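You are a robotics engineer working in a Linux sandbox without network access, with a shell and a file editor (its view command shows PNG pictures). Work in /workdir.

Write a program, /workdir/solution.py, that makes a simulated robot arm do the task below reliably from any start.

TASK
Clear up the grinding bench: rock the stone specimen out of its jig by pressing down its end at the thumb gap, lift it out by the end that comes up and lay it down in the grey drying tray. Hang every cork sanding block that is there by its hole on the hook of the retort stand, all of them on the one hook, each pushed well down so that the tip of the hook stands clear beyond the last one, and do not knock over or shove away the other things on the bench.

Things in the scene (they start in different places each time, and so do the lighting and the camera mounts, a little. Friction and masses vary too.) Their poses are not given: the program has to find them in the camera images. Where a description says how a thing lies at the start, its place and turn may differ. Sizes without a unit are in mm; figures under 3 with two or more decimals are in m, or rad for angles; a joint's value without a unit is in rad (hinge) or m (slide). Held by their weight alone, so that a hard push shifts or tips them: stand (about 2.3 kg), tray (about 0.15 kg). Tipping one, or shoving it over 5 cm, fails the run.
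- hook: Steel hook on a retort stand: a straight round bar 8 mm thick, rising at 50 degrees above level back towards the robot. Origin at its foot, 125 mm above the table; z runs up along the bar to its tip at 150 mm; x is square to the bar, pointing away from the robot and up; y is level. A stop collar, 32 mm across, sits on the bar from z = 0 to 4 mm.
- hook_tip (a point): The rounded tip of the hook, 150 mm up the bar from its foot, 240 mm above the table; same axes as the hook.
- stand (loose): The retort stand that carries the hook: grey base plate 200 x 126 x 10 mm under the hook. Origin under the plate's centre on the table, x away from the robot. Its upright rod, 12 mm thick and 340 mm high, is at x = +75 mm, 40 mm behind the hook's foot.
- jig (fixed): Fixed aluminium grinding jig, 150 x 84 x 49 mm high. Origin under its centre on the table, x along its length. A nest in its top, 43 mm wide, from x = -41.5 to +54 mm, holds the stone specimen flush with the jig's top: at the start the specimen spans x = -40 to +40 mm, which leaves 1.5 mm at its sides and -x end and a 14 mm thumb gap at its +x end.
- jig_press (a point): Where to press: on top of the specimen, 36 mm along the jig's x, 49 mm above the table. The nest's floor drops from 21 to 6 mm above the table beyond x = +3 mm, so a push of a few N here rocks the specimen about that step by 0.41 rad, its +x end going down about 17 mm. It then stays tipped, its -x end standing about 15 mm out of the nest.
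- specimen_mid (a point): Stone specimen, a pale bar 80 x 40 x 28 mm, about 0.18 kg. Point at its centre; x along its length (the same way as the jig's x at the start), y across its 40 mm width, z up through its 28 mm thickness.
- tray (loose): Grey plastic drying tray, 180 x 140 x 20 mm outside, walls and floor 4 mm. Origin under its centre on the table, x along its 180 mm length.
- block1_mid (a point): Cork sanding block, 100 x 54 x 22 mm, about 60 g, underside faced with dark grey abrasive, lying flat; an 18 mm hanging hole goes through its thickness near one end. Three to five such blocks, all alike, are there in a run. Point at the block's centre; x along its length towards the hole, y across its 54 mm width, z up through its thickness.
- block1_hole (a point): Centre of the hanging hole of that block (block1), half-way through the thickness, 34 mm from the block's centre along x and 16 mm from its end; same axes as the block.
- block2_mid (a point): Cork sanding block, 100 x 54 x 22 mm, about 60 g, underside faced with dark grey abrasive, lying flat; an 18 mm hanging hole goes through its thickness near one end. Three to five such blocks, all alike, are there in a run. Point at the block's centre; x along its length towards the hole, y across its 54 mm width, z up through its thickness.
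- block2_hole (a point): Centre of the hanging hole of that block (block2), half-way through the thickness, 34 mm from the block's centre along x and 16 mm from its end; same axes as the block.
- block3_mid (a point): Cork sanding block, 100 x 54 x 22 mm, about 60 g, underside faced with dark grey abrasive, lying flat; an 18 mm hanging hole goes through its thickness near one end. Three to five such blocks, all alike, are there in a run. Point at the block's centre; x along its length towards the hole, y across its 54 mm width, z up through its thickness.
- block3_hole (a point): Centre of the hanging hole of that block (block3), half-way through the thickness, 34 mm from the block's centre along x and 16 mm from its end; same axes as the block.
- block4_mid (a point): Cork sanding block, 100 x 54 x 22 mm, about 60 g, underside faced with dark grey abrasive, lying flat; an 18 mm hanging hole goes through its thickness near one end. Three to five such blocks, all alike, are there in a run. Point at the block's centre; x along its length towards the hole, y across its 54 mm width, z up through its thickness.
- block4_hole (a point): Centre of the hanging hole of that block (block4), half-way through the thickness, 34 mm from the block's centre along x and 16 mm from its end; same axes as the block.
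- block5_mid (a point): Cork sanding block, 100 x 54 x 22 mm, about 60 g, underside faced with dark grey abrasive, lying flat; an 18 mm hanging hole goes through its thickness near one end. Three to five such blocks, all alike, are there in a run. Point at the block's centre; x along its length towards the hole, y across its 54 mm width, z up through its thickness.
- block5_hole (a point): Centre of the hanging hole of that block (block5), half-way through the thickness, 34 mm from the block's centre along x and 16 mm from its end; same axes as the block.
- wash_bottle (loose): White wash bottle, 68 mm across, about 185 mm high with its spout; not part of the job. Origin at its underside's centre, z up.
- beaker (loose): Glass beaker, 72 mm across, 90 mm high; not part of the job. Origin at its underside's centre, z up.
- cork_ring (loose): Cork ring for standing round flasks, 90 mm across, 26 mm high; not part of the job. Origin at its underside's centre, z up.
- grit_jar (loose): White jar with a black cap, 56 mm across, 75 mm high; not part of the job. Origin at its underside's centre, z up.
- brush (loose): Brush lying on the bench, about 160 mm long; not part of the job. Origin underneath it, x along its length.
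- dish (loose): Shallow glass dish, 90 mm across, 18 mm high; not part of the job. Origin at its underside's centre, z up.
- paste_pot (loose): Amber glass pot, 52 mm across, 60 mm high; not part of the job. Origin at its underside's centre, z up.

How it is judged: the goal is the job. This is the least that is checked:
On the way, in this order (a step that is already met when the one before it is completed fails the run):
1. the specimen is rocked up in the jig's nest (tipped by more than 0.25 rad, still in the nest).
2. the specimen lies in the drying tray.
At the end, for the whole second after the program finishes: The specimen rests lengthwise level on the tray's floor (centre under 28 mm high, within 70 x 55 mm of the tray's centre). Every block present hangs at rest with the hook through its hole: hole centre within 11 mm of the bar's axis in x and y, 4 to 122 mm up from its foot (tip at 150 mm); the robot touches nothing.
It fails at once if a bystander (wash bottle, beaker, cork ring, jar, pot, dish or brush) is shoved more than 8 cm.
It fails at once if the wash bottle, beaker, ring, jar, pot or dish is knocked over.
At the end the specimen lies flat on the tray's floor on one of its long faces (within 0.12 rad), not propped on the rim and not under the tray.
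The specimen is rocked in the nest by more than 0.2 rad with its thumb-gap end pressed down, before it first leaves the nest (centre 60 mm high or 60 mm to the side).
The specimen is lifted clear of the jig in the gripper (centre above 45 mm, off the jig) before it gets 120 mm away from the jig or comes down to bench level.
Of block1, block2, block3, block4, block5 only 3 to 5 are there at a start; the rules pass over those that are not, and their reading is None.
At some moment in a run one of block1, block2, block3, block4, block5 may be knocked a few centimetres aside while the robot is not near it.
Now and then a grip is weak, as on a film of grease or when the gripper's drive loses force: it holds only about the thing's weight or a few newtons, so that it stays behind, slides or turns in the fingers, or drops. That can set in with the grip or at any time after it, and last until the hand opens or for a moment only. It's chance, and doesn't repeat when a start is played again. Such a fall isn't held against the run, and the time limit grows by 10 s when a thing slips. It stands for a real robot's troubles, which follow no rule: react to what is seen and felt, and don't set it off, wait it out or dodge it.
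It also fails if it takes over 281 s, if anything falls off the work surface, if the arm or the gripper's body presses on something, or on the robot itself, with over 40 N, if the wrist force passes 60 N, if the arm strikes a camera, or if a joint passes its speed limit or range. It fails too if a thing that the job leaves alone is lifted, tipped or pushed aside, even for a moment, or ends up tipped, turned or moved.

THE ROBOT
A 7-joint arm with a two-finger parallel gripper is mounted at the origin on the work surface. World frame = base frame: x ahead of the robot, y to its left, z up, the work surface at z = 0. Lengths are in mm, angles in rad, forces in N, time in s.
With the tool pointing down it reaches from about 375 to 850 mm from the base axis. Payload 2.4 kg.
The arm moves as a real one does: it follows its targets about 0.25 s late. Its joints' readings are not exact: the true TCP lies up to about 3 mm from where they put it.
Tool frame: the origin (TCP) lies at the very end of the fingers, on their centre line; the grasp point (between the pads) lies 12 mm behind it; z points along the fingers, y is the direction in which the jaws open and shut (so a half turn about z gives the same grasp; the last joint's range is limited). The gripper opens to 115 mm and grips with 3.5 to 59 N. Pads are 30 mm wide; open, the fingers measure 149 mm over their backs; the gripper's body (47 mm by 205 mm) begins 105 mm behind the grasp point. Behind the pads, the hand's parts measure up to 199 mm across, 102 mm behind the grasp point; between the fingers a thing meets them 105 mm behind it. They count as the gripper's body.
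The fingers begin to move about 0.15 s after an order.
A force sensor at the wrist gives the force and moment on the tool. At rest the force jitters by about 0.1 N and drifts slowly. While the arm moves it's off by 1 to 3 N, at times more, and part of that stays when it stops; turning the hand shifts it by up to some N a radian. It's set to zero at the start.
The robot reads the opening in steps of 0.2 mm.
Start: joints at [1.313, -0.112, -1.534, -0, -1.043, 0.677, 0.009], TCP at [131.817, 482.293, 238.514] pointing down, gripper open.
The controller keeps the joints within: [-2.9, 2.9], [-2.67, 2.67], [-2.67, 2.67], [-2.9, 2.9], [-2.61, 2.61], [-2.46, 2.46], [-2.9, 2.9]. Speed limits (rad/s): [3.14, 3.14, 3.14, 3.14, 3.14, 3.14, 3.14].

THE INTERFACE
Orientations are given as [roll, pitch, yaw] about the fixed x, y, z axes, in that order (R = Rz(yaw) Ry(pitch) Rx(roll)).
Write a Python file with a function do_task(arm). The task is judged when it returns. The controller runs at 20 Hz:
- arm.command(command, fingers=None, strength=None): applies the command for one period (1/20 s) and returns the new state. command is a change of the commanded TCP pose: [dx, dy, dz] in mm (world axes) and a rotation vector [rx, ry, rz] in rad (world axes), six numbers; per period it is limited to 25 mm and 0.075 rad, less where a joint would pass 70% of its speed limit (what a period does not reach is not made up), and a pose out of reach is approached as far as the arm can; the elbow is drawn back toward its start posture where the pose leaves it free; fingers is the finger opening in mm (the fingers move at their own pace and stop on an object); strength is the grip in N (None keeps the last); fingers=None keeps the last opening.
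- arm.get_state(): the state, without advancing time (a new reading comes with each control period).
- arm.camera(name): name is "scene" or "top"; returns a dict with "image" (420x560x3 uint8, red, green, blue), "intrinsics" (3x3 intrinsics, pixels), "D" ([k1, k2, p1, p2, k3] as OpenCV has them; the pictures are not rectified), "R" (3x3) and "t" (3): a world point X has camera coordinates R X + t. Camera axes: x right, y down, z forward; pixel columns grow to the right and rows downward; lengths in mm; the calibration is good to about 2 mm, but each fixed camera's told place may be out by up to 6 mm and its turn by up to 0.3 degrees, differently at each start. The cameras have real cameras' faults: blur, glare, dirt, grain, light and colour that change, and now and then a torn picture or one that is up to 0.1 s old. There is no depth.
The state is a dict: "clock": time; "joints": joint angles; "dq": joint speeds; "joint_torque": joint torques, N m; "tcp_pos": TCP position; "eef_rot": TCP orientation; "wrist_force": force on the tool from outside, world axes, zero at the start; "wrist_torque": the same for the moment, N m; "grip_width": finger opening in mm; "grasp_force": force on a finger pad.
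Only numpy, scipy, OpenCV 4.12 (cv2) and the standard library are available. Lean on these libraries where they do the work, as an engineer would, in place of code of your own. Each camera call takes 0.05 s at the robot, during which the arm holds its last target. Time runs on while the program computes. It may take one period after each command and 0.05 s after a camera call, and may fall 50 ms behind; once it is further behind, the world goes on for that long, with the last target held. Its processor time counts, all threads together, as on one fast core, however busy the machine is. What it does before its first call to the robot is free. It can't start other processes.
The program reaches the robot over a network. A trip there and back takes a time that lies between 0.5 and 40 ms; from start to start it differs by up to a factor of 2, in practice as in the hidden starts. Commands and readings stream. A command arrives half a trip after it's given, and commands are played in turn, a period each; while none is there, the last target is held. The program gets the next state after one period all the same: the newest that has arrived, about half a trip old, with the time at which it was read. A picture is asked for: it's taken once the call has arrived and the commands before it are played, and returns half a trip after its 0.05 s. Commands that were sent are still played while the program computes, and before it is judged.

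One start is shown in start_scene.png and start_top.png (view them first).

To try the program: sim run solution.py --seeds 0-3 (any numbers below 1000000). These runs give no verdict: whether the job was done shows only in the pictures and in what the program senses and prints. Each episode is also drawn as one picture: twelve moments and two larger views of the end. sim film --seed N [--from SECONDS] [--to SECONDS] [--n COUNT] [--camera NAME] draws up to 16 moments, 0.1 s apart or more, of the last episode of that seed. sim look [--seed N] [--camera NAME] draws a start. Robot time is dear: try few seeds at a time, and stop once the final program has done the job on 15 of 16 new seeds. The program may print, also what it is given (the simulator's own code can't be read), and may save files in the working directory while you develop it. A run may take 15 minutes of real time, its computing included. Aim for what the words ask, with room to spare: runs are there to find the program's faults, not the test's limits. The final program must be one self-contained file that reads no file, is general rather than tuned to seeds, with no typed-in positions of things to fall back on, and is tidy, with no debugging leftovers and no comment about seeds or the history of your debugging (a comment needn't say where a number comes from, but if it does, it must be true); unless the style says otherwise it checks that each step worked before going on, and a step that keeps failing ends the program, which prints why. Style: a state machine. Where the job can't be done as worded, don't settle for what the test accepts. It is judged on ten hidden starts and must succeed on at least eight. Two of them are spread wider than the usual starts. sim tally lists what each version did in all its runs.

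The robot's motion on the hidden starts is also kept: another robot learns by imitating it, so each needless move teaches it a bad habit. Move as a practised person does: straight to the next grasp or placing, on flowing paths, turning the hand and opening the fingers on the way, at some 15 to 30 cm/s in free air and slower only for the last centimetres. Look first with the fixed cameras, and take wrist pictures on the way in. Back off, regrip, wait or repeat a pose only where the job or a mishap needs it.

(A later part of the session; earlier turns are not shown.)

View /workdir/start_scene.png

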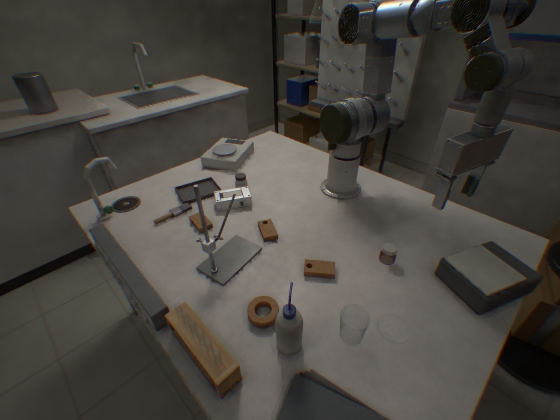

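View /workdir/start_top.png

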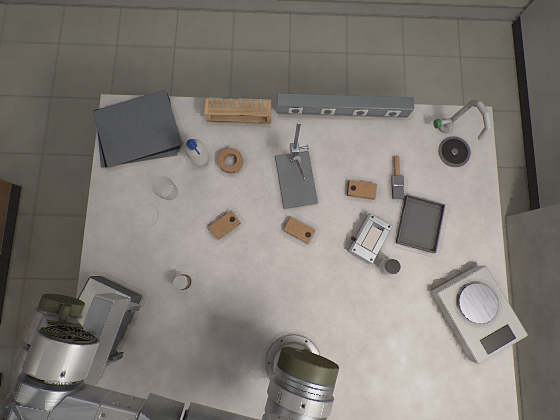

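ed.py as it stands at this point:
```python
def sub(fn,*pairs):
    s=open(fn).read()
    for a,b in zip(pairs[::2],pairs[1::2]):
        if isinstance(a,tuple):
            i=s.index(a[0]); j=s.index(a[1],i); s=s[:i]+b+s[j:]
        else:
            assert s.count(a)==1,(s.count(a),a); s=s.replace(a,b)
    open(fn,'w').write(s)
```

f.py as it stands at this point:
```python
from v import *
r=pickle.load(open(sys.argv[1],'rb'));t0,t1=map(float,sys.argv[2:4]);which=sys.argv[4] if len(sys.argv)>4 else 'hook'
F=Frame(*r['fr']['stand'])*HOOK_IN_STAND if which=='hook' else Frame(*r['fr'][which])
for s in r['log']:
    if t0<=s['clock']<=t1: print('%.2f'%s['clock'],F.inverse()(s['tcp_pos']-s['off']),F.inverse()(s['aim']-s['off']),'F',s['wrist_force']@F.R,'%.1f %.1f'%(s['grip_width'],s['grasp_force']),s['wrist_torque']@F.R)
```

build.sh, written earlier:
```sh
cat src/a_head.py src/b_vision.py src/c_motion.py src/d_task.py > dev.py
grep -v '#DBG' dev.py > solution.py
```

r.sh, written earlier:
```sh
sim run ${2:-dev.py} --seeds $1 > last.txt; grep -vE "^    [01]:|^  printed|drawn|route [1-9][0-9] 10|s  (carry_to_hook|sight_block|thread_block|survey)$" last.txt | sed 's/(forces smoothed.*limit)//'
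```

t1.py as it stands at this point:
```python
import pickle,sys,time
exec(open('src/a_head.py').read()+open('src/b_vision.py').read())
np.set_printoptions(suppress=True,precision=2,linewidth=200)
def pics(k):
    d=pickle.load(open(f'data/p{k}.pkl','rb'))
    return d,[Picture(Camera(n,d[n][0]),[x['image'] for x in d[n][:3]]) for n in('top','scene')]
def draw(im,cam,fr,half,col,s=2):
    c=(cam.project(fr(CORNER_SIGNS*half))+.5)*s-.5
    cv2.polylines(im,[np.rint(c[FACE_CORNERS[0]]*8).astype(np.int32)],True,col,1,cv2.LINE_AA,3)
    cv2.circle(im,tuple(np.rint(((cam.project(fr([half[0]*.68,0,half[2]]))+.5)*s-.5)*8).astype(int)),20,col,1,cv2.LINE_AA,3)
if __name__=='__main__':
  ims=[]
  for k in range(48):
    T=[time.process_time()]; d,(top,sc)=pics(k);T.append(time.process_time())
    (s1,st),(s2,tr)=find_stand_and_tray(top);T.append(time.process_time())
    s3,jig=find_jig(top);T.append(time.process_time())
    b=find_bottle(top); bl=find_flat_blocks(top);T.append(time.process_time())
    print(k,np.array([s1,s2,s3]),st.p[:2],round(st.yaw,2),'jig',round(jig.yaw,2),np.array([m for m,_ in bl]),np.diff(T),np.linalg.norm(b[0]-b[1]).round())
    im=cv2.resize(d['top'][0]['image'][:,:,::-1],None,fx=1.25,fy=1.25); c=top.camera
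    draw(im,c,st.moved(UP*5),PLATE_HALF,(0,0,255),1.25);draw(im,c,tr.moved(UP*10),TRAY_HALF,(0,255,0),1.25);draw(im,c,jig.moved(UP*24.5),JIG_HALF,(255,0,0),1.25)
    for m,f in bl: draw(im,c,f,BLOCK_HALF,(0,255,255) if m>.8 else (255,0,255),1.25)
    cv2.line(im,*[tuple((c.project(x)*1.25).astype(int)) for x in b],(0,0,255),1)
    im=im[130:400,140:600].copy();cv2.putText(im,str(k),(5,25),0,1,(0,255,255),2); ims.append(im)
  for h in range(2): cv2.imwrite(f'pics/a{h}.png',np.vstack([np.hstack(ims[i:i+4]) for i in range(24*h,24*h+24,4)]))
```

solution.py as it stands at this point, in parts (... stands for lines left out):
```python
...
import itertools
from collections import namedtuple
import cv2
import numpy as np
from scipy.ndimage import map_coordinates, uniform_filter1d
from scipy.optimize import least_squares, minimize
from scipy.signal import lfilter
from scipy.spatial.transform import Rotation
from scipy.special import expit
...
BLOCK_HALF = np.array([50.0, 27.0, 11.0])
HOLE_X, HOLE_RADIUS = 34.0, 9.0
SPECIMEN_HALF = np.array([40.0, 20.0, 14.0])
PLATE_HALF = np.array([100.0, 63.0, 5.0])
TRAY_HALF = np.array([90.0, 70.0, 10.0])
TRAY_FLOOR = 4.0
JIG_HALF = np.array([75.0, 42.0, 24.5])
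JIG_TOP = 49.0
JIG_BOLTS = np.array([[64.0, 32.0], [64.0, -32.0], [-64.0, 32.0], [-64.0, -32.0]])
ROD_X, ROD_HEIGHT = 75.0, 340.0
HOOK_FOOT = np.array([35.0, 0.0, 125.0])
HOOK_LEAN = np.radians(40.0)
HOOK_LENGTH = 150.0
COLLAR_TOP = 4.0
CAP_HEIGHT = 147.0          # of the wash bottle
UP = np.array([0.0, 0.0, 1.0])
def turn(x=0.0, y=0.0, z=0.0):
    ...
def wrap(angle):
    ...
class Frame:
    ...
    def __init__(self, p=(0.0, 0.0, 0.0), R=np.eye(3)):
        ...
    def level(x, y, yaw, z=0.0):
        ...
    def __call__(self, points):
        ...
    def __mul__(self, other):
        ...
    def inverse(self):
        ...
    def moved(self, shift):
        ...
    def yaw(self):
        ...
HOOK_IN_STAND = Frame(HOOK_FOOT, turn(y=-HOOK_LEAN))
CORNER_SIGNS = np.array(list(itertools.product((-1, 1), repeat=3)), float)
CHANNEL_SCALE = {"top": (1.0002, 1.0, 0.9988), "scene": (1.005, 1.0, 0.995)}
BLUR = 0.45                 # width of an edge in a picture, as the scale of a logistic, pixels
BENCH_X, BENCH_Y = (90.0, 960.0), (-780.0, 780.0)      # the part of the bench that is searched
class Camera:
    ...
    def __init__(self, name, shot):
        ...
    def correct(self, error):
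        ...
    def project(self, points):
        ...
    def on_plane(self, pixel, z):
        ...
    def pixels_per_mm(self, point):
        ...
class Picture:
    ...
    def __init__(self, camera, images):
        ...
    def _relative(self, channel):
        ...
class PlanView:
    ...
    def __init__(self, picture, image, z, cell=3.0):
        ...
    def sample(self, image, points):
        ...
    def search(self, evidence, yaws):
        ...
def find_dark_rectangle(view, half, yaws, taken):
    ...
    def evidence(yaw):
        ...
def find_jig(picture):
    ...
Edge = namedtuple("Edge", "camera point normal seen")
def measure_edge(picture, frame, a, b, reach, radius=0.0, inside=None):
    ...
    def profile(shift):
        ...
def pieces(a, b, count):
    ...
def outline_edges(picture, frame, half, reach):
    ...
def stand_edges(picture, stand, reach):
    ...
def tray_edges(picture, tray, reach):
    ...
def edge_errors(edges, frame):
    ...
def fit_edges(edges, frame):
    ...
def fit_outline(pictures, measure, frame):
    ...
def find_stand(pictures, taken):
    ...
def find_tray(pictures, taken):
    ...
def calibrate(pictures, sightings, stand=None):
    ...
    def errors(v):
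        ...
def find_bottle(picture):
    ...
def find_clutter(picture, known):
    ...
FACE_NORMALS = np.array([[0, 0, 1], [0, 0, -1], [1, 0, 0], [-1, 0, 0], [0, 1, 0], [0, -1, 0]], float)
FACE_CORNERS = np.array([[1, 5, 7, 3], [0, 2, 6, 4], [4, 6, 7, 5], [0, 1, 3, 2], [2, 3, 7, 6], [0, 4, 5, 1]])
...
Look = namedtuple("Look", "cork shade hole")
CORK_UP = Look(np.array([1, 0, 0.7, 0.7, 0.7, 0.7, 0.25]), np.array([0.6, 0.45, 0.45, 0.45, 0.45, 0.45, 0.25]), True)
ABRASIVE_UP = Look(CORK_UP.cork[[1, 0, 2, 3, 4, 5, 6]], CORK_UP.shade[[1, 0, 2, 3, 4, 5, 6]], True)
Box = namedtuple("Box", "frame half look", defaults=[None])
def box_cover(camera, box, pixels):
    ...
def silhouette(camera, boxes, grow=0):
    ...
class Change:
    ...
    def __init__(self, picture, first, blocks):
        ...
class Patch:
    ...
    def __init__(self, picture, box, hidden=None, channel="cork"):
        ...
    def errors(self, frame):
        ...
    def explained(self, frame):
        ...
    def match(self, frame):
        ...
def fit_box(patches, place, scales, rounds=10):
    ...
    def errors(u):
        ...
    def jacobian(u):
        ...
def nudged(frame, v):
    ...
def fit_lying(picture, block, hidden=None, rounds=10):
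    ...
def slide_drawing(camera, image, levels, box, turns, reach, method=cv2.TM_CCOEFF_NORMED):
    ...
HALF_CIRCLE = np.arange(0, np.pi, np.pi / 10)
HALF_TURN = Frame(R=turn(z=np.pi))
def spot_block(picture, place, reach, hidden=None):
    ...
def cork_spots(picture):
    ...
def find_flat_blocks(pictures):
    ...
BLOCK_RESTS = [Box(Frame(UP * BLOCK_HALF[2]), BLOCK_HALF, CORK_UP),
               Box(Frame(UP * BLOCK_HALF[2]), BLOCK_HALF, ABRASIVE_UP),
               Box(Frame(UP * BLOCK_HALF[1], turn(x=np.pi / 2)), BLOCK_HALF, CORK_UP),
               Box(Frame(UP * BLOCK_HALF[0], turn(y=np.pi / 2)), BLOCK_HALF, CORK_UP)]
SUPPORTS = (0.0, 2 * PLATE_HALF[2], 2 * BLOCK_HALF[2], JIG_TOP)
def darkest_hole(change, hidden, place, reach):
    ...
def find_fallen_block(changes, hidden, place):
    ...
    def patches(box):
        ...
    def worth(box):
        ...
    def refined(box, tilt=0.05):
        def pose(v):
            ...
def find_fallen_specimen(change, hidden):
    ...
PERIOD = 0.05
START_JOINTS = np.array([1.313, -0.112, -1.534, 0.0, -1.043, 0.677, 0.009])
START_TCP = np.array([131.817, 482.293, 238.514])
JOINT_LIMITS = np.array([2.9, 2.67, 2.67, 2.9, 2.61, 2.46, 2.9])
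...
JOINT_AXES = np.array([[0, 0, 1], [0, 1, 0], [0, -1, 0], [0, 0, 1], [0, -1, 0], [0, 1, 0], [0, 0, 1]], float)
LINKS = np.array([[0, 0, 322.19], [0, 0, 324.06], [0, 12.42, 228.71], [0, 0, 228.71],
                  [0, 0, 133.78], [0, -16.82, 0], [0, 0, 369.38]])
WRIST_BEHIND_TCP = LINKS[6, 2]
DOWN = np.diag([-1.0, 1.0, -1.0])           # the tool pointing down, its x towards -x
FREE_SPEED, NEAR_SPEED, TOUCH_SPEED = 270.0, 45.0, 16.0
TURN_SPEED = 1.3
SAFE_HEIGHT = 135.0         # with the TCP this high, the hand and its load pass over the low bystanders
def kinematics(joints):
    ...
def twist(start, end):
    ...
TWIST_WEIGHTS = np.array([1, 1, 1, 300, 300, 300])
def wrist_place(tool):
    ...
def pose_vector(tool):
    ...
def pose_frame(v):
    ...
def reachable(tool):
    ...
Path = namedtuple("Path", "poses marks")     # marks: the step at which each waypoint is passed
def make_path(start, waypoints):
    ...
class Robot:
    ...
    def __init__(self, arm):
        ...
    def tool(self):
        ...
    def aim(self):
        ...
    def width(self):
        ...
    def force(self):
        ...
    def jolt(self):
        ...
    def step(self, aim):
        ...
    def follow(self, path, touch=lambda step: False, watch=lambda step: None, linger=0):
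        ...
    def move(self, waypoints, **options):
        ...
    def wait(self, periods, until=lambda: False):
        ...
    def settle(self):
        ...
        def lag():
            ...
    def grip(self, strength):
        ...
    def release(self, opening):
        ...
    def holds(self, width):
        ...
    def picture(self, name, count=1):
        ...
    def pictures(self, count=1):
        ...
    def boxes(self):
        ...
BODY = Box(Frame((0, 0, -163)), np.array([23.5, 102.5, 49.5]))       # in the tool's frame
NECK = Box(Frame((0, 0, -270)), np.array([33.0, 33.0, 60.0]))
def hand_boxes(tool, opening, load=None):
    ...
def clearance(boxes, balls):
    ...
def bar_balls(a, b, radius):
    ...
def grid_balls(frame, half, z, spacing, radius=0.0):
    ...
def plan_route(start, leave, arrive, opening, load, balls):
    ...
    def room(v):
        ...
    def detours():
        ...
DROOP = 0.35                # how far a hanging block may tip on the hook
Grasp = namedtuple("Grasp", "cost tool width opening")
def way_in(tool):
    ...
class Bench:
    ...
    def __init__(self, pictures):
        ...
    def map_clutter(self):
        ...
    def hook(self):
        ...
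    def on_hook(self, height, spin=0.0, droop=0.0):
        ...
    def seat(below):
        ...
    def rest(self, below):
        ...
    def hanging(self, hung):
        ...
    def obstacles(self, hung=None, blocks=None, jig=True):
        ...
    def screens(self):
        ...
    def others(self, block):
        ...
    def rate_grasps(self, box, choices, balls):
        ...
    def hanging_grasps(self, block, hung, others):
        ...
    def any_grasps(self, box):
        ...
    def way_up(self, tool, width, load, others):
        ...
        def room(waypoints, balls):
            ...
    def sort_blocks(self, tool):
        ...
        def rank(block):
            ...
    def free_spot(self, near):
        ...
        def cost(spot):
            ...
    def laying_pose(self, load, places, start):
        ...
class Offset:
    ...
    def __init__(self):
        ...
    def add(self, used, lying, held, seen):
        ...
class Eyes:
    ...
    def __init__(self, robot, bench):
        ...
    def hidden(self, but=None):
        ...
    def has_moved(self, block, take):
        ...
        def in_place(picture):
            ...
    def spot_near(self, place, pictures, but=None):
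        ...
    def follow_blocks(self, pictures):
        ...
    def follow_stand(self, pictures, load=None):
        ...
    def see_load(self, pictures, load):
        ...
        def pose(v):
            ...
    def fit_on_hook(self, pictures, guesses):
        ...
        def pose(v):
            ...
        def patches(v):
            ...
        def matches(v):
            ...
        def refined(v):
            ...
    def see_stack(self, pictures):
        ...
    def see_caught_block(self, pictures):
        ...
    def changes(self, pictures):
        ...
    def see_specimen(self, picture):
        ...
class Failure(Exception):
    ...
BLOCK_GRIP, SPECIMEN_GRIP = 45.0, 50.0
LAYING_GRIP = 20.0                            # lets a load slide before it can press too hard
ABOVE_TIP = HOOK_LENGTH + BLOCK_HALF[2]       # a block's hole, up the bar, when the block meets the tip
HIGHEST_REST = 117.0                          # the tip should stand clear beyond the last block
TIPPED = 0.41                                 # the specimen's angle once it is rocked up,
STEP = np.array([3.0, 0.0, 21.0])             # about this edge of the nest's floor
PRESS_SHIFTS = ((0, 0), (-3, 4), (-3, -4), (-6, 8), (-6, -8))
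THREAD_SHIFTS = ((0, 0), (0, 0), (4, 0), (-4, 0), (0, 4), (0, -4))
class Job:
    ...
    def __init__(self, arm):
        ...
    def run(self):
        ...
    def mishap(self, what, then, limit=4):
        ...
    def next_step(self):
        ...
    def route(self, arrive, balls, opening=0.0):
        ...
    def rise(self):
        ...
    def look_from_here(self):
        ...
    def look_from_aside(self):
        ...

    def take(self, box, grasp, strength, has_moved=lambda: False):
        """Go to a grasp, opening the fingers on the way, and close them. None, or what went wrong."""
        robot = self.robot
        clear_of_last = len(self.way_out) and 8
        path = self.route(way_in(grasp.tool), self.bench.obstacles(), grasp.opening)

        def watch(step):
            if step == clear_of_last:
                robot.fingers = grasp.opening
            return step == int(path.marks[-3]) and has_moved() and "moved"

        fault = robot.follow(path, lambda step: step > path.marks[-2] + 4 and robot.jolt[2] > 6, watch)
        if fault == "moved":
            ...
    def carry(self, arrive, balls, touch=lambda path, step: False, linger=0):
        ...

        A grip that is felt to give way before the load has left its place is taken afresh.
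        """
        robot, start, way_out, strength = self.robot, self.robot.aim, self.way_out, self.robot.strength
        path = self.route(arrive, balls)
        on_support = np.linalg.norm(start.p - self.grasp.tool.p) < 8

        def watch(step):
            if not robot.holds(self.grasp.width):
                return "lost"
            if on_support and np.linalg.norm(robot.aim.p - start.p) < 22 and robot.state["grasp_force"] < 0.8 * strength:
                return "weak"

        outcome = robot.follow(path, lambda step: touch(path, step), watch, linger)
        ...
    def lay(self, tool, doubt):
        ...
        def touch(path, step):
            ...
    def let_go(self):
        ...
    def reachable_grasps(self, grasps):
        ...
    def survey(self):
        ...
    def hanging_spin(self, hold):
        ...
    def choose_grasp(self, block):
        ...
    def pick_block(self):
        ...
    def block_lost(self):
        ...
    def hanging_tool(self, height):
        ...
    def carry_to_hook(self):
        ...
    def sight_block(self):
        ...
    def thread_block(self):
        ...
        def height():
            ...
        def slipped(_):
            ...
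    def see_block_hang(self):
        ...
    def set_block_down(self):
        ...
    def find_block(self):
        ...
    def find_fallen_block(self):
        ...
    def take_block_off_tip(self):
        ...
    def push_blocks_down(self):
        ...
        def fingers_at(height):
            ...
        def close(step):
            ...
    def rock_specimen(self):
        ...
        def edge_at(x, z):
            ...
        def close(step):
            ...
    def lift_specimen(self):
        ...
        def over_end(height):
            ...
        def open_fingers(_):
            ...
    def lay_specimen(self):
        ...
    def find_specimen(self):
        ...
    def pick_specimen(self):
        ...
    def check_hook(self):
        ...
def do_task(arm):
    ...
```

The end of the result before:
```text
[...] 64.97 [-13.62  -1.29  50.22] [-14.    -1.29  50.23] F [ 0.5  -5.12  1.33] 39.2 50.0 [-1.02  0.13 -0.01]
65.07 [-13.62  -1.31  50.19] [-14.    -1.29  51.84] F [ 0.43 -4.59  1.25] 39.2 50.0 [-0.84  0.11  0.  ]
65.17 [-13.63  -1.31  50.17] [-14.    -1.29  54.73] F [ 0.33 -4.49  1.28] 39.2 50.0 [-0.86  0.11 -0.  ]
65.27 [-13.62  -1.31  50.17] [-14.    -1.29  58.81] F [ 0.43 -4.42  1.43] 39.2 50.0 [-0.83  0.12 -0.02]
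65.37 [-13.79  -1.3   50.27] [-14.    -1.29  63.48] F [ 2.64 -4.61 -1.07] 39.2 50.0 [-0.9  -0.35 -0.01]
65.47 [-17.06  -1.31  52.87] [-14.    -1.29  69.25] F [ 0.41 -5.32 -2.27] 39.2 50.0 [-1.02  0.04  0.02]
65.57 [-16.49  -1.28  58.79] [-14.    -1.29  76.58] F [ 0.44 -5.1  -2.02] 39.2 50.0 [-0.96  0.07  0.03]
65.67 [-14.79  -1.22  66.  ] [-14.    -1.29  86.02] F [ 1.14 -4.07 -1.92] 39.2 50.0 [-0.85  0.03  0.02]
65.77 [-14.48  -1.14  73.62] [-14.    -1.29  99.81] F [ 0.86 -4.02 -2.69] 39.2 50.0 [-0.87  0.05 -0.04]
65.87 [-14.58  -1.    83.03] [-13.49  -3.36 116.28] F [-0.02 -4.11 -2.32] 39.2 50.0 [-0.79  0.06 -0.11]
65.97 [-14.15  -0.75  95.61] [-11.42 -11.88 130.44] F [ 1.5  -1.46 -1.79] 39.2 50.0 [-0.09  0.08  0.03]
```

```bash
cd /workdir && python3 -m py_compile solution.py && python3 - <<'E'
import ast,re,collections
s=open('solution.py').read(); t=ast.parse(s)
words=collections.Counter(re.findall(r'[A-Za-z_]\w*',s))
names=set()
for n in ast.walk(t):
    if isinstance(n,(ast.FunctionDef,ast.ClassDef)): names.add(n.name)
    if isinstance(n,ast.Name) and isinstance(n.ctx,ast.Store): names.add(n.id)
    if isinstance(n,ast.Attribute) and isinstance(n.ctx,ast.Store): names.add(n.attr)
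    if isinstance(n,ast.alias): names.add(n.asname or n.name)
    if isinstance(n,ast.arg): names.add(n.arg)
print([n for n in names if words[n]<2])
for f in ast.walk(t):
    if isinstance(f,ast.FunctionDef):
        st={n.id for n in ast.walk(f) if isinstance(n,ast.Name) and isinstance(n.ctx,ast.Store)}|{a.arg for a in f.args.args}
        ld={n.id for n in ast.walk(f) if isinstance(n,ast.Name) and isinstance(n.ctx,ast.Load)}
        if st-ld-{'_','self'}: print(f.name,st-ld-{'_','self'})
print([(i+1,len(l)) for i,l in enumerate(s.split('\n')) if len(l)>120], len(s.split('\n')))
E
grep -nE "seed|open\(|pickle|DBG|print" solution.py; tail -12 solution.py; grep -n "told_centre\|told_R" solution.py
```

```text
['__mul__', 'do_task', '__call__']
hidden {'mask'}
watch {'step'}
[(573, 121), (939, 122), (1179, 121), (1279, 121), (1297, 121), (1425, 121), (1527, 123), (1564, 122), (1585, 124), (1662, 130), (1682, 126), (1753, 123), (1777, 124)] 1833
1344:            print(f"{self.robot.state['clock']:6.1f} s  {state.__name__}")
1351:        print(f"          {what}")
1468:        print(f"          {len(bench.blocks)} blocks")
1823:        print(f"Done: {bench.hung} blocks hang on the hook, the last {height:.0f} mm up; the specimen is in the tray.")
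1832:        print(f"Stopped: {failure}.")
        if height > HIGHEST_REST:
            return self.push_blocks_down
        print(f"Done: {bench.hung} blocks hang on the hook, the last {height:.0f} mm up; the specimen is in the tray.")
        return None


def do_task(arm):
    job = Job(arm)
    try:
        job.run()
    except Failure as failure:
        print(f"Stopped: {failure}.")
92:        self.told_R = np.array(shot["R"], float)
93:        self.told_centre = -self.told_R.T @ np.array(shot["t"], float)
101:        self.centre = self.told_centre + error[:3]
102:        self.P = self.K @ turn(*error[3:]) @ self.told_R
```

```bash
cd /workdir && awk 'length>120{print NR": "$0}' solution.py
```

```text
573:         tilt = np.arccos(min(np.abs(box.frame.R[2]).max(), 1.0))       # a tilted box is too good at passing for a shadow
939:         sightings = [[picture.camera.project(block.frame(BLOCK_HALF * UP)) for picture, (_, block) in zip(pictures, pair)]
1179:                 if np.linalg.norm((jig.frame.p - camera.centre)[:2]) < np.linalg.norm((but.frame.p - camera.centre)[:2]):
1279:         (height, _, droop, _), block, matches = self.fit_on_hook(pictures, [(HOOK_LENGTH, 0, np.pi / 2 - HOOK_LEAN, -3)])
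1297:         for under, frame, half in ((JIG_TOP, bench.jig, JIG_HALF), (TRAY_FLOOR, bench.tray, TRAY_HALF), (0, None, None)):
1425:             if on_support and np.linalg.norm(robot.aim.p - start.p) < 22 and robot.state["grasp_force"] < 0.8 * strength:
1527:         outcome = self.carry([(self.hanging_tool(ABOVE_TIP + 45), FREE_SPEED), (self.hanging_tool(ABOVE_TIP + 22), 120.0)],
1564:             return self.mishap("a block has turned in the fingers", self.carry_to_hook if usable else self.set_block_down)
1585:             return self.mishap("the hole missed the hook", self.set_block_down if self.misses == 2 else self.sight_block, 8)
1662:         self.way_out = [(self.robot.aim.moved(bench.hook.R[:, 2] * far), speed) for far, speed in ((25, NEAR_SPEED), (80, 150.0))]
1682:         return self.mishap("the blocks had to be pushed down", self.check_hook if self.specimen_done else self.next_step(), 3)
1753:         self.way_out = [(tool.moved(UP * 20), NEAR_SPEED), (tool.moved(UP * 50), 100.0), (tool.moved(UP * 95), FREE_SPEED)]
1777:         return self.mishap("the specimen slipped" if outcome == "lost" else "the specimen needs a look", self.find_specimen)
```

```bash
cd /workdir && python3 - <<'E'
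from ed import sub
sub('src/b_vision.py','''        tilt = np.arccos(min(np.abs(box.frame.R[2]).max(), 1.0))       # a tilted box is too good at passing for a shadow
''','''        """What it explains, less a share for its tilt: a tilted box easily passes for a shadow."""
        tilt = np.arccos(min(np.abs(box.frame.R[2]).max(), 1.0))
''')
sub('src/d_task.py',
'''(block.frame(BLOCK_HALF * UP)) for picture, (_, block) in zip(pictures, pair)]
''','''(block.frame(BLOCK_HALF * UP))
                      for picture, (_, block) in zip(pictures, pair)]
''',
'''                if np.linalg.norm((jig.frame.p - camera.centre)[:2]) < np.linalg.norm((but.frame.p - camera.centre)[:2]):
''','''                to_jig, to_block = (np.linalg.norm((box.frame.p - camera.centre)[:2]) for box in (jig, but))
                if to_jig < to_block:
''',
'''        (height, _, droop, _), block, matches = self.fit_on_hook(pictures, [(HOOK_LENGTH, 0, np.pi / 2 - HOOK_LEAN, -3)])
''','''        plumb = np.pi / 2 - HOOK_LEAN
        (height, _, droop, _), block, matches = self.fit_on_hook(pictures, [(HOOK_LENGTH, 0, plumb, -3)])
''',
'''        for under, frame, half in ((JIG_TOP, bench.jig, JIG_HALF), (TRAY_FLOOR, bench.tray, TRAY_HALF), (0, None, None)):
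''','''        supports = ((JIG_TOP, bench.jig, JIG_HALF), (TRAY_FLOOR, bench.tray, TRAY_HALF), (0, None, None))
        for under, frame, half in supports:
''',
'''            if on_support and np.linalg.norm(robot.aim.p - start.p) < 22 and robot.state["grasp_force"] < 0.8 * strength:
''','''            still_there = on_support and np.linalg.norm(robot.aim.p - start.p) < 22
            if still_there and robot.state["grasp_force"] < 0.8 * strength:
''',
'''FREE_SPEED), (self.hanging_tool(ABOVE_TIP + 22), 120.0)],
                             self.bench.obstacles())''','''FREE_SPEED),
                              (self.hanging_tool(ABOVE_TIP + 22), 120.0)], self.bench.obstacles())''',
'''"a block has turned in the fingers", self.carry''','''"a block has turned in the fingers",
                               self.carry''',
'''"the hole missed the hook", self.set''','''"the hole missed the hook",
                               self.set''',
'''* far), speed) for far, speed in''','''* far), speed)
                        for far, speed in''',
'''"the blocks had to be pushed down", self.check''','''"the blocks had to be pushed down",
                           self.check''',
'''[(tool.moved(UP * 20), NEAR_SPEED), (tool.moved(UP * 50), 100.0), (tool.moved(UP * 95), FREE_SPEED)]''',
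'''[(tool.moved(UP * up), speed) for up, speed in ((20, NEAR_SPEED), (50, 100.0), (95, FREE_SPEED))]''',
'''else "the specimen needs a look", self.find_specimen)''','''else "the specimen needs a look",
                           self.find_specimen)''',
'''        def watch(step):
            if not robot.holds(self.grasp.width):''','''        def watch(_):
            if not robot.holds(self.grasp.width):''')
E
sh build.sh; awk 'length>120{print NR": "$0}' solution.py; python3 -m py_compile solution.py; md5sum solution.py; sim run solution.py --seeds 100-103 | tee fin1.txt | grep -vE "s  (carry_to_hook|sight_block|thread_block|survey)$"
```

```text
052a24abd9a727057c10526201916f63  solution.py
seed 100: ran (50.93 s, 1.05 s of it while the program computed)
  peaks (forces smoothed over 0.04 s; joint_speed as a share of its limit): {'wrist_N': 10.22, 'joint_speed': 0.45}
  printed:
              3 blocks
       0.0 s  pick_block
      11.5 s  pick_block
      23.9 s  pick_block
              the grip gave way
      35.3 s  rock_specimen
      40.9 s  lift_specimen
      43.1 s  lay_specimen
      47.7 s  check_hook
    Done: 3 blocks hang on the hook, the last 62 mm up; the specimen is in the tray.
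seed 101: ran (48.62 s, 1.11 s of it while the program computed)
  peaks (forces smoothed over 0.04 s; joint_speed as a share of its limit): {'wrist_N': 9.42, 'joint_speed': 0.53}
  printed:
              3 blocks
       0.0 s  pick_block
      12.5 s  pick_block
      23.9 s  pick_block
      34.8 s  rock_specimen
      39.3 s  lift_specimen
      41.6 s  lay_specimen
      45.4 s  check_hook
    Done: 3 blocks hang on the hook, the last 61 mm up; the specimen is in the tray.
seed 102: ran (68.44 s, 1.17 s of it while the program computed)
  peaks (forces smoothed over 0.04 s; joint_speed as a share of its limit): {'wrist_N': 10.23, 'joint_speed': 0.51}
  printed:
              5 blocks
       0.0 s  pick_block
              the grip gave way
              the grip gave way
      14.0 s  pick_block
              the grip gave way
      25.8 s  pick_block
      36.4 s  pick_block
      45.5 s  pick_block
      55.0 s  rock_specimen
      59.2 s  lift_specimen
      61.5 s  lay_specimen
      65.2 s  check_hook
    Done: 5 blocks hang on the hook, the last 103 mm up; the specimen is in the tray.
seed 103: ran (64.61 s, 2.16 s of it while the program computed)
  peaks (forces smoothed over 0.04 s; joint_speed as a share of its limit): {'wrist_N': 33.55, 'joint_speed': 0.52}
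  printed:
              4 blocks
       0.0 s  pick_block
      12.7 s  pick_block
      23.3 s  pick_block
              a grasp failed
      25.8 s  find_fallen_block
      29.7 s  pick_block
      41.2 s  pick_block
      51.4 s  rock_specimen
      54.9 s  lift_specimen
      57.2 s  lay_specimen
      61.4 s  check_hook
    Done: 4 blocks hang on the hook, the last 81 mm up; the specimen is in the tray.
seed 100 drawn, picture: /workdir/pics/film_85_100.png
seed 101 drawn, picture: /workdir/pics/film_85_101.png
seed 102 drawn, picture: /workdir/pics/film_85_102.png
seed 103 drawn, picture: /workdir/pics/film_85_103.png
4 run
```

View /workdir/pics/film_85_103.png

```bash
cd /workdir && sim film --seed 103 --from 22.5 --to 27 --n 12 --camera scene; sim film --seed 103 --from 22.5 --to 27 --n 12 --camera top
```

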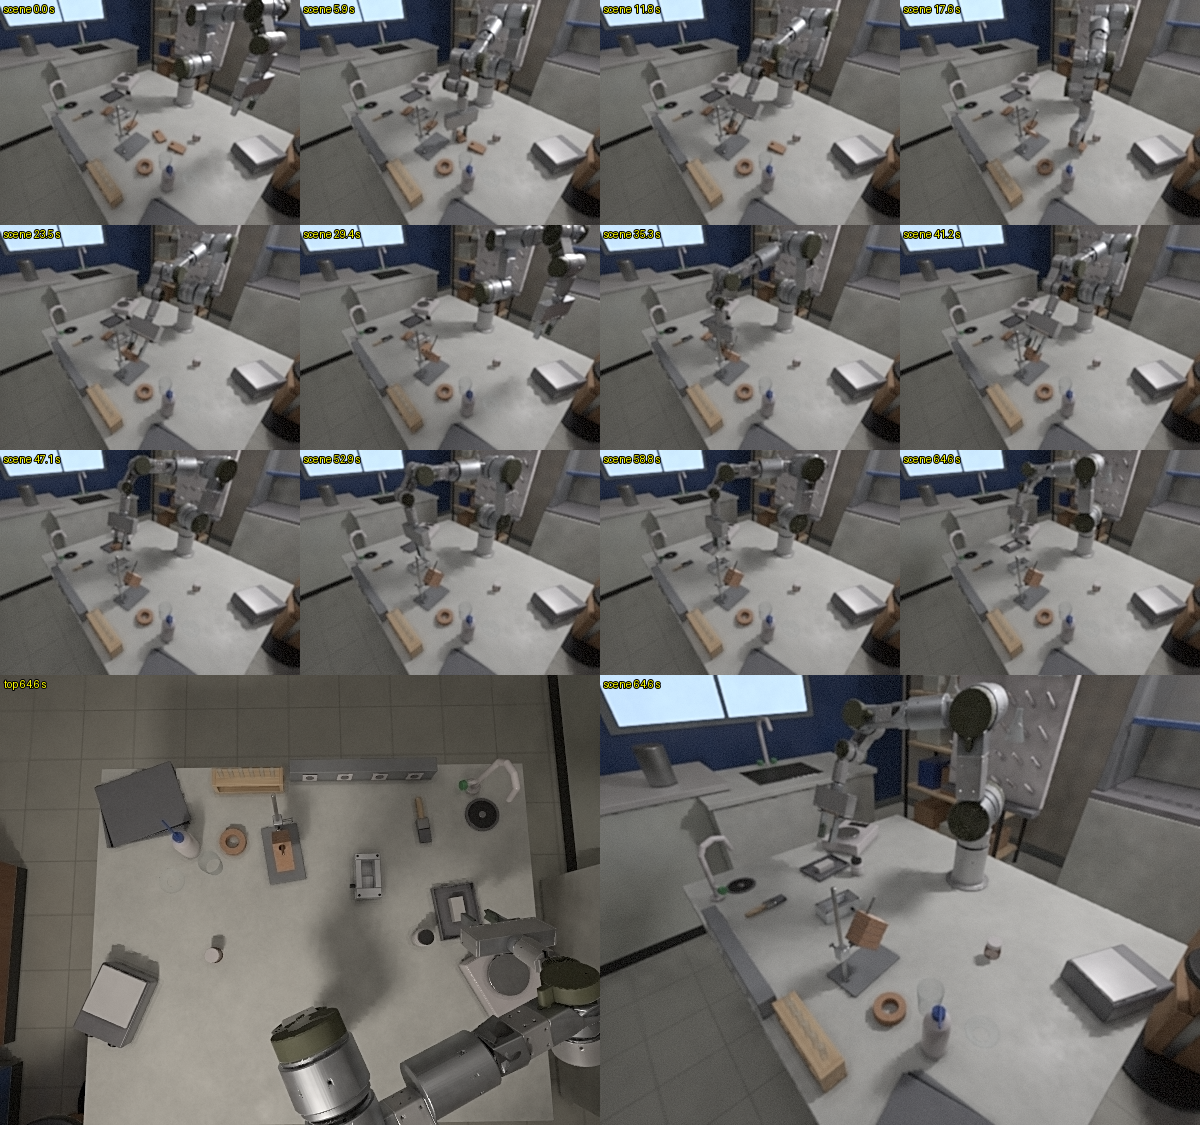

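```text
picture: /workdir/pics/part_2_103.png
picture: /workdir/pics/part_3_103.png
```

View /workdir/pics/part_2_103.png

```bash
cd /workdir && sh r.sh 103; python3 f.py $(ls -t runs/*.pkl | head -1) 24 27.5 stand
```

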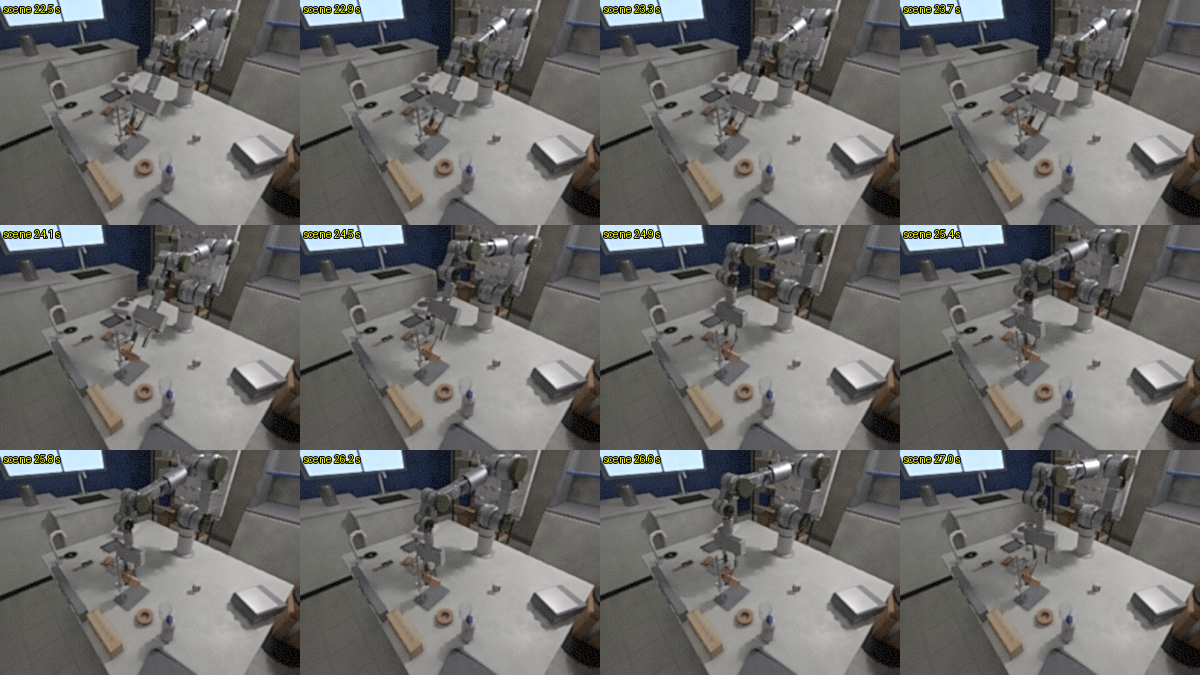

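```text
seed 103: ran (64.73 s, 2.27 s of it while the program computed)
  peaks : {'wrist_N': 33.58, 'joint_speed': 0.52}
       0.0 s  pick_block
       grasp [454. 165.  11.] -1.83 0.0 [-10.  -0.  -6.] [ 0.   -0.   -1.83] 74 0.0
       load [-0.82  1.27  0.6  -0.02] [0.94 0.94]
       est [ 1.6 -1.  -0.4  0.5] [-0.1  0.1  0.1]
       seat touch 0.2
      12.8 s  pick_block
       grasp [439. 304.  11.] -1.32 0.0 [-10.   0.  -6.] [ 0.   -0.   -1.32] 74 0.0
       load [-0.43  0.02 -0.75 -0.03] [0.94 0.96]
       stand 41 [ 1.4 -0.1  0. ]
       est [ 1.7 -0.9 -0.   0.7] [-0.7  0.1 -0.5]
       seat touch 0.4
      23.4 s  pick_block
       grasp [530. -43.  11.] 0.29 0.0 [-10.   0.  -6.] [ 0.   -0.    0.29] 74 0.0
       blind [0.   0.18]
              a grasp failed
      25.9 s  find_fallen_block
       stand 46 [ 0.7 -0.1  0. ]
       fallen 0.86 [544. -82.  11.] [0. 0. 1.] True
      29.8 s  pick_block
       grasp [544. -82.  11.] 0.28 10.4 [20.  0. -6.] [ 0.   -0.    0.28] 64 0.0
       load [-0.7  -0.01  0.18 -0.02] [0.94 0.95]
       stand 38 [0.7 0.2 0. ]
       est [ 1.5 -1.   0.3  1.1] [-0.3 -0.  -0.1]
       seat touch 1.6
      41.3 s  pick_block
       grasp [ 568. -299.   11.] 0.38 0.0 [-10.   0.  -6.] [ 0.   -0.    0.38] 71 0.0
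       load [-1.33 -1.5  -2.56 -0.03] [0.93 0.95]
       stand 40 [ 0.6 -0.1  0. ]
       est [ 0.9 -0.9  1.1  2. ] [-1.1 -1.3 -1.8]
       seat touch 1.7
      51.5 s  rock_specimen
       press 0.42 touch [[38.8, -1.3, 36.6], [11.5, -1.2, 48.9]] 0.7
      55.0 s  lift_specimen
       grip 38.7 [-0.5 -0.2  0.6] [-13.8  -0.2  51.5]
      57.3 s  lay_specimen
       lay touch [ 0.7 -0.4  2.2] 39.5
      61.4 s  check_hook
       stand 44 [-0.4  0.   0. ]
       stack [80.77, -0.0, 0.11, -4.97] [0.96 0.89] 85.0
    Done: 4 blocks hang on the hook, the last 81 mm up; the specimen is in the tray.
    runs/r3091_557.pkl
1 run
24.00 [-38.86  -1.03 144.37] [-66.85  -0.22 176.31] F [-2.1  -2.02 -1.32] 74.0 0.0 [-0.08  0.83  0.03]
24.05 [-43.72  -1.37 150.86] [-72.98  -1.53 182.54] F [-2.09 -2.07 -0.51] 74.0 0.0 [-0.08  0.83  0.04]
24.10 [-48.99  -1.72 157.77] [-78.76  -4.31 187.13] F [-0.91 -1.36 -0.58] 74.0 0.0 [-0.05  0.82  0.03]
24.15 [-54.49  -2.1  164.82] [-84.15  -8.77 189.83] F [-1.05 -1.58  0.06] 74.0 0.0 [-0.07  0.84  0.02]
24.20 [-60.    -2.51 171.47] [-89.15 -14.91 190.66] F [-1.02  0.27  0.7 ] 74.0 0.0 [-0.04  0.74  0.06]
24.25 [-66.6   -3.76 175.31] [-93.76 -22.72 189.61] F [-1.77 -0.43  0.13] 74.0 0.0 [-0.03  0.76  0.07]
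24.30 [-74.24  -6.19 177.07] [-97.97 -32.22 186.69] F [-3.05  0.11 -2.17] 74.0 0.0 [-0.02  0.91  0.08]
24.35 [-80.09  -9.99 179.81] [-101.87  -43.03  182.28] F [-1.85 -0.35 -1.75] 74.0 0.0 [-0.01  0.88  0.08]
24.40 [-84.63 -15.36 183.46] [-105.6   -54.6   177.03] F [-2.87 -0.9  -0.51] 74.0 0.0 [-0.03  0.85  0.06]
24.45 [-87.96 -22.11 186.21] [-109.28  -66.38  171.55] F [-2.49 -0.98  1.2 ] 74.0 0.0 [-0.01  0.66  0.07]
24.50 [-91.93 -30.32 185.97] [-112.95  -78.16  166.07] F [-1.88 -0.33  0.49] 74.0 0.0 [-0.05  0.66  0.06]
24.55 [-96.48 -39.4  183.35] [-116.59  -89.8   160.53] F [-2.55 -0.76  0.47] 74.0 0.0 [-0.03  0.66  0.05]
24.60 [-100.78  -49.26  179.71] [-120.01 -100.74  154.73] F [-1.84 -1.   -0.57] 74.0 0.0 [-0.04  0.61  0.05]
24.65 [-104.59  -59.71  175.62] [-123.03 -110.42  148.45] F [-1.37 -0.26 -0.99] 74.0 0.0 [-0.06  0.57  0.05]
24.70 [-107.99  -70.19  171.14] [-125.53 -118.42  141.52] F [-2.14 -1.08 -0.14] 74.0 0.0 [-0.11  0.47  0.03]
24.75 [-110.97  -79.56  166.12] [-127.5  -124.74  133.94] F [-1.48 -0.24  1.21] 74.0 0.0 [-0.05  0.39  0.06]
24.80 [-114.03  -88.91  160.33] [-128.95 -129.37  125.72] F [-2.24 -0.29  0.39] 74.0 0.0 [-0.05  0.31  0.06]
24.85 [-117.57  -98.44  153.78] [-129.87 -132.33  116.85] F [-1.61 -0.34  1.24] 74.0 0.0 [-0.14  0.29  0.02]
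24.90 [-121.15 -106.69  146.57] [-130.31 -133.73  107.39] F [-1.81 -0.17  0.69] 74.0 0.0 [-0.12  0.25  0.04]
24.95 [-123.92 -113.55  138.85] [-130.44 -134.16   97.55] F [-0.64 -1.14  0.32] 74.0 0.0 [-0.13  0.22  0.04]
25.00 [-125.61 -119.26  130.81] [-130.44 -134.16   87.55] F [-1.9  -1.33 -0.28] 74.0 0.0 [-0.13  0.15  0.05]
25.05 [-126.96 -123.6   122.38] [-130.44 -134.16   77.55] F [-2.03 -1.58 -0.51] 74.0 0.0 [-0.15  0.12  0.04]
25.10 [-128.09 -126.65  113.57] [-130.44 -134.16   67.76] F [-0.91 -1.32 -0.16] 74.0 0.0 [-0.11  0.12  0.06]
25.15 [-129.12 -128.7   104.46] [-130.44 -134.16   58.53] F [-1.   -1.15 -0.8 ] 74.0 0.0 [-0.12  0.06  0.06]
25.20 [-130.76 -129.8    95.81] [-130.44 -134.16   50.24] F [-3.18 -0.22 -1.04] 74.0 0.0 [-0.07  0.17  0.05]
25.25 [-129.97 -131.15   88.25] [-130.44 -134.16   43.05] F [-2.7  -1.42  0.74] 74.0 0.0 [-0.08  0.12  0.05]
25.30 [-127.87 -132.51   80.26] [-130.44 -134.16   36.98] F [-1.   -1.63  0.73] 74.0 0.0 [-0.11  0.    0.05]
25.35 [-127.74 -133.08   71.19] [-130.44 -134.16   32.01] F [-0.24 -1.77  0.91] 74.0 0.0 [-0.11  0.01  0.04]
25.40 [-129.16 -133.11   61.94] [-130.44 -134.16   28.15] F [-1.37 -0.64 -0.19] 74.0 0.0 [-0.08  0.11  0.04]
25.45 [-130.24 -133.11   53.53] [-130.44 -134.16   25.19] F [-1.96 -1.36 -0.48] 74.0 0.0 [-0.07  0.1   0.05]
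25.50 [-130.57 -133.28   46.41] [-130.44 -134.16   22.77] F [-1.38 -1.74 -0.54] 74.0 0.0 [-0.08  0.08  0.05]
25.55 [-130.51 -133.51   40.54] [-130.44 -134.16   20.52] F [-0.41 -1.21 -0.82] 74.0 0.0 [-0.1   0.06  0.05]
25.60 [-130.39 -133.71   35.69] [-130.44 -134.16   18.27] F [-0.56 -1.41  0.26] 74.0 0.0 [-0.06  0.07  0.05]
25.65 [-130.25 -133.86   31.65] [-130.44 -134.16   16.02] F [-1.07 -1.18 -0.7 ] 74.0 0.0 [-0.07  0.06  0.06]
25.70 [-130.12 -133.98   28.19] [-130.44 -134.16   13.79] F [-1.54 -1.62 -1.07] 74.0 0.0 [-0.08  0.07  0.03]
25.75 [-129.97 -134.08   25.12] [-130.44 -134.16   11.66] F [-0.88 -1.01 -0.44] 74.0 0.0 [-0.08  0.08  0.03]
25.80 [-129.89 -134.15   22.29] [-130.44 -134.16    9.77] F [-0.87 -1.24  0.3 ] 74.0 0.0 [-0.08  0.08  0.06]
25.85 [-129.49 -134.39   21.41] [-130.44 -134.16    8.19] F [-4.6   0.89 13.62] 74.0 6.4 [-0.29  0.71 -0.03]
25.90 [-128.82 -134.81   21.19] [-129.83 -134.14   22.85] F [-7.07  2.65 28.79] 74.0 14.6 [-0.57  1.26 -0.15]
25.95 [-128.14 -135.29   21.03] [-129.83 -134.14   23.07] F [-7.72  2.88 34.04] 74.0 17.3 [-0.85  1.43 -0.17]
26.00 [-127.98 -135.42   21.  ] [-129.83 -134.14   23.71] F [-7.31  2.77 32.58] 73.9 16.5 [-0.77  1.24 -0.14]
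26.05 [-127.98 -135.42   20.99] [-129.83 -134.14   25.33] F [-7.21  2.5  33.16] 73.9 16.8 [-0.84  1.34 -0.17]
26.10 [-127.98 -135.42   21.01] [-129.83 -134.14   28.35] F [-6.86  2.6  30.23] 73.9 15.4 [-0.7   1.21 -0.13]
26.15 [-128.01 -135.4    21.07] [-129.83 -134.14   33.21] F [-5.7   1.78 24.18] 74.0 12.3 [-0.66  1.   -0.1 ]
26.20 [-128.04 -135.38   21.21] [-129.83 -134.14   40.  ] F [-3.51  0.33 14.97] 74.0 7.7 [-0.52  0.49 -0.  ]
26.25 [-128.14 -135.32   21.46] [-129.83 -134.14   48.71] F [-0.11 -1.63  2.22] 74.0 1.4 [-0.33 -0.14  0.11]
26.30 [-130.62 -134.54   22.34] [-129.83 -134.14   59.14] F [-0.69 -1.16 -1.38] 74.0 0.0 [-0.08  0.06  0.05]
26.35 [-133.92 -133.67   25.57] [-129.83 -134.14   71.07] F [-1.89 -0.44 -2.63] 74.0 0.0 [-0.04  0.19  0.04]
26.40 [-134.16 -133.7    32.03] [-129.89 -134.02   83.83] F [-1.32 -0.5  -2.33] 74.0 0.0 [-0.05  0.14  0.06]
26.45 [-132.32 -134.13   41.16] [-130.3  -133.22   96.47] F [-1.44 -0.99 -0.5 ] 74.0 0.0 [-0.07  0.05  0.03]
26.50 [-130.56 -134.54   51.85] [-131.37 -131.17  107.99] F [-0.5  -0.06 -0.92] 74.0 0.0 [-0.08  0.05  0.05]
26.55 [-129.62 -134.83   63.26] [-133.31 -127.44  117.9 ] F [-1.39 -0.48 -1.24] 74.0 0.0 [-0.11  0.05  0.05]
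26.60 [-129.32 -134.9    74.92] [-136.14 -122.01  126.17] F [-0.98  0.01 -0.3 ] 74.0 0.0 [-0.08  0.04  0.05]
26.65 [-129.59 -134.81   86.42] [-139.84 -114.89  132.81] F [-1.06  0.72  0.26] 74.0 0.0 [-0.13  0.05  0.06]
26.70 [-130.45 -133.47   97.3 ] [-144.42 -106.09  137.83] F [-0.69 -0.02 -0.04] 74.0 0.0 [-0.19  0.06  0.05]
26.75 [-131.97 -129.94  107.18] [-149.82  -95.71  141.33] F [-0.78 -1.25  1.09] 74.0 0.0 [-0.15  0.03  0.06]
26.80 [-134.35 -125.03  115.89] [-155.75  -84.32  143.87] F [-1.55 -0.68  0.2 ] 74.0 0.0 [-0.12  0.05  0.04]
26.85 [-137.43 -118.91  123.61] [-161.9   -72.49  145.97] F [-2.05 -2.18 -0.9 ] 74.0 0.0 [-0.16  0.11  0.04]
26.90 [-139.7  -111.68  131.53] [-168.06  -60.67  148.08] F [ 0.38 -1.12 -0.84] 74.0 0.0 [-0.15  0.07  0.03]
26.95 [-141.98 -103.26  138.6 ] [-174.21  -48.84  150.18] F [ 0.45 -1.25  0.53] 74.0 0.0 [-0.13  0.    0.06]
27.00 [-146.49  -93.36  143.37] [-180.37  -37.01  152.29] F [-0.1  -1.72  0.17] 74.0 0.0 [-0.1   0.    0.04]
27.05 [-152.8   -82.62  146.67] [-186.52  -25.18  154.39] F [-1.09 -1.24 -0.99] 74.0 0.0 [-0.1   0.07  0.06]
27.10 [-159.19  -71.47  149.64] [-192.68  -13.35  156.5 ] F [-0.53 -0.64 -0.72] 74.0 0.0 [-0.09  0.07  0.03]
27.15 [-165.48  -60.07  152.55] [-198.83   -1.52  158.6 ] F [-0.25 -0.59 -0.45] 74.0 0.0 [-0.09  0.07  0.06]
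27.20 [-171.92  -48.47  155.24] [-204.99   10.31  160.71] F [-1.07 -1.63  0.27] 74.0 0.0 [-0.08  0.08  0.05]
27.25 [-178.06  -36.8   157.7 ] [-211.14   22.14  162.81] F [-1.68 -2.28 -0.39] 74.0 0.0 [-0.08  0.07  0.04]
27.30 [-183.93  -25.05  160.08] [-217.3    33.97  164.92] F [-0.28 -1.34  1.03] 74.0 0.0 [-0.09  0.05  0.06]
27.35 [-189.92  -13.25  162.39] [-223.45   45.8   167.03] F [ 0.66  0.16 -0.81] 74.0 0.0 [-0.09  0.07  0.05]
27.40 [-195.98   -1.41  164.63] [-229.61   57.63  169.13] F [-1.49 -1.48 -0.32] 74.0 0.0 [-0.08  0.07  0.03]
27.45 [-202.06   10.44  166.82] [-235.76   69.46  171.24] F [-0.46 -0.32 -0.18] 74.0 0.0 [-0.07  0.07  0.03]
27.50 [-208.15   22.32  168.97] [-241.92   81.29  173.34] F [-1.99 -0.81 -0.24] 74.0 0.0 [-0.08  0.06  0.04]
```

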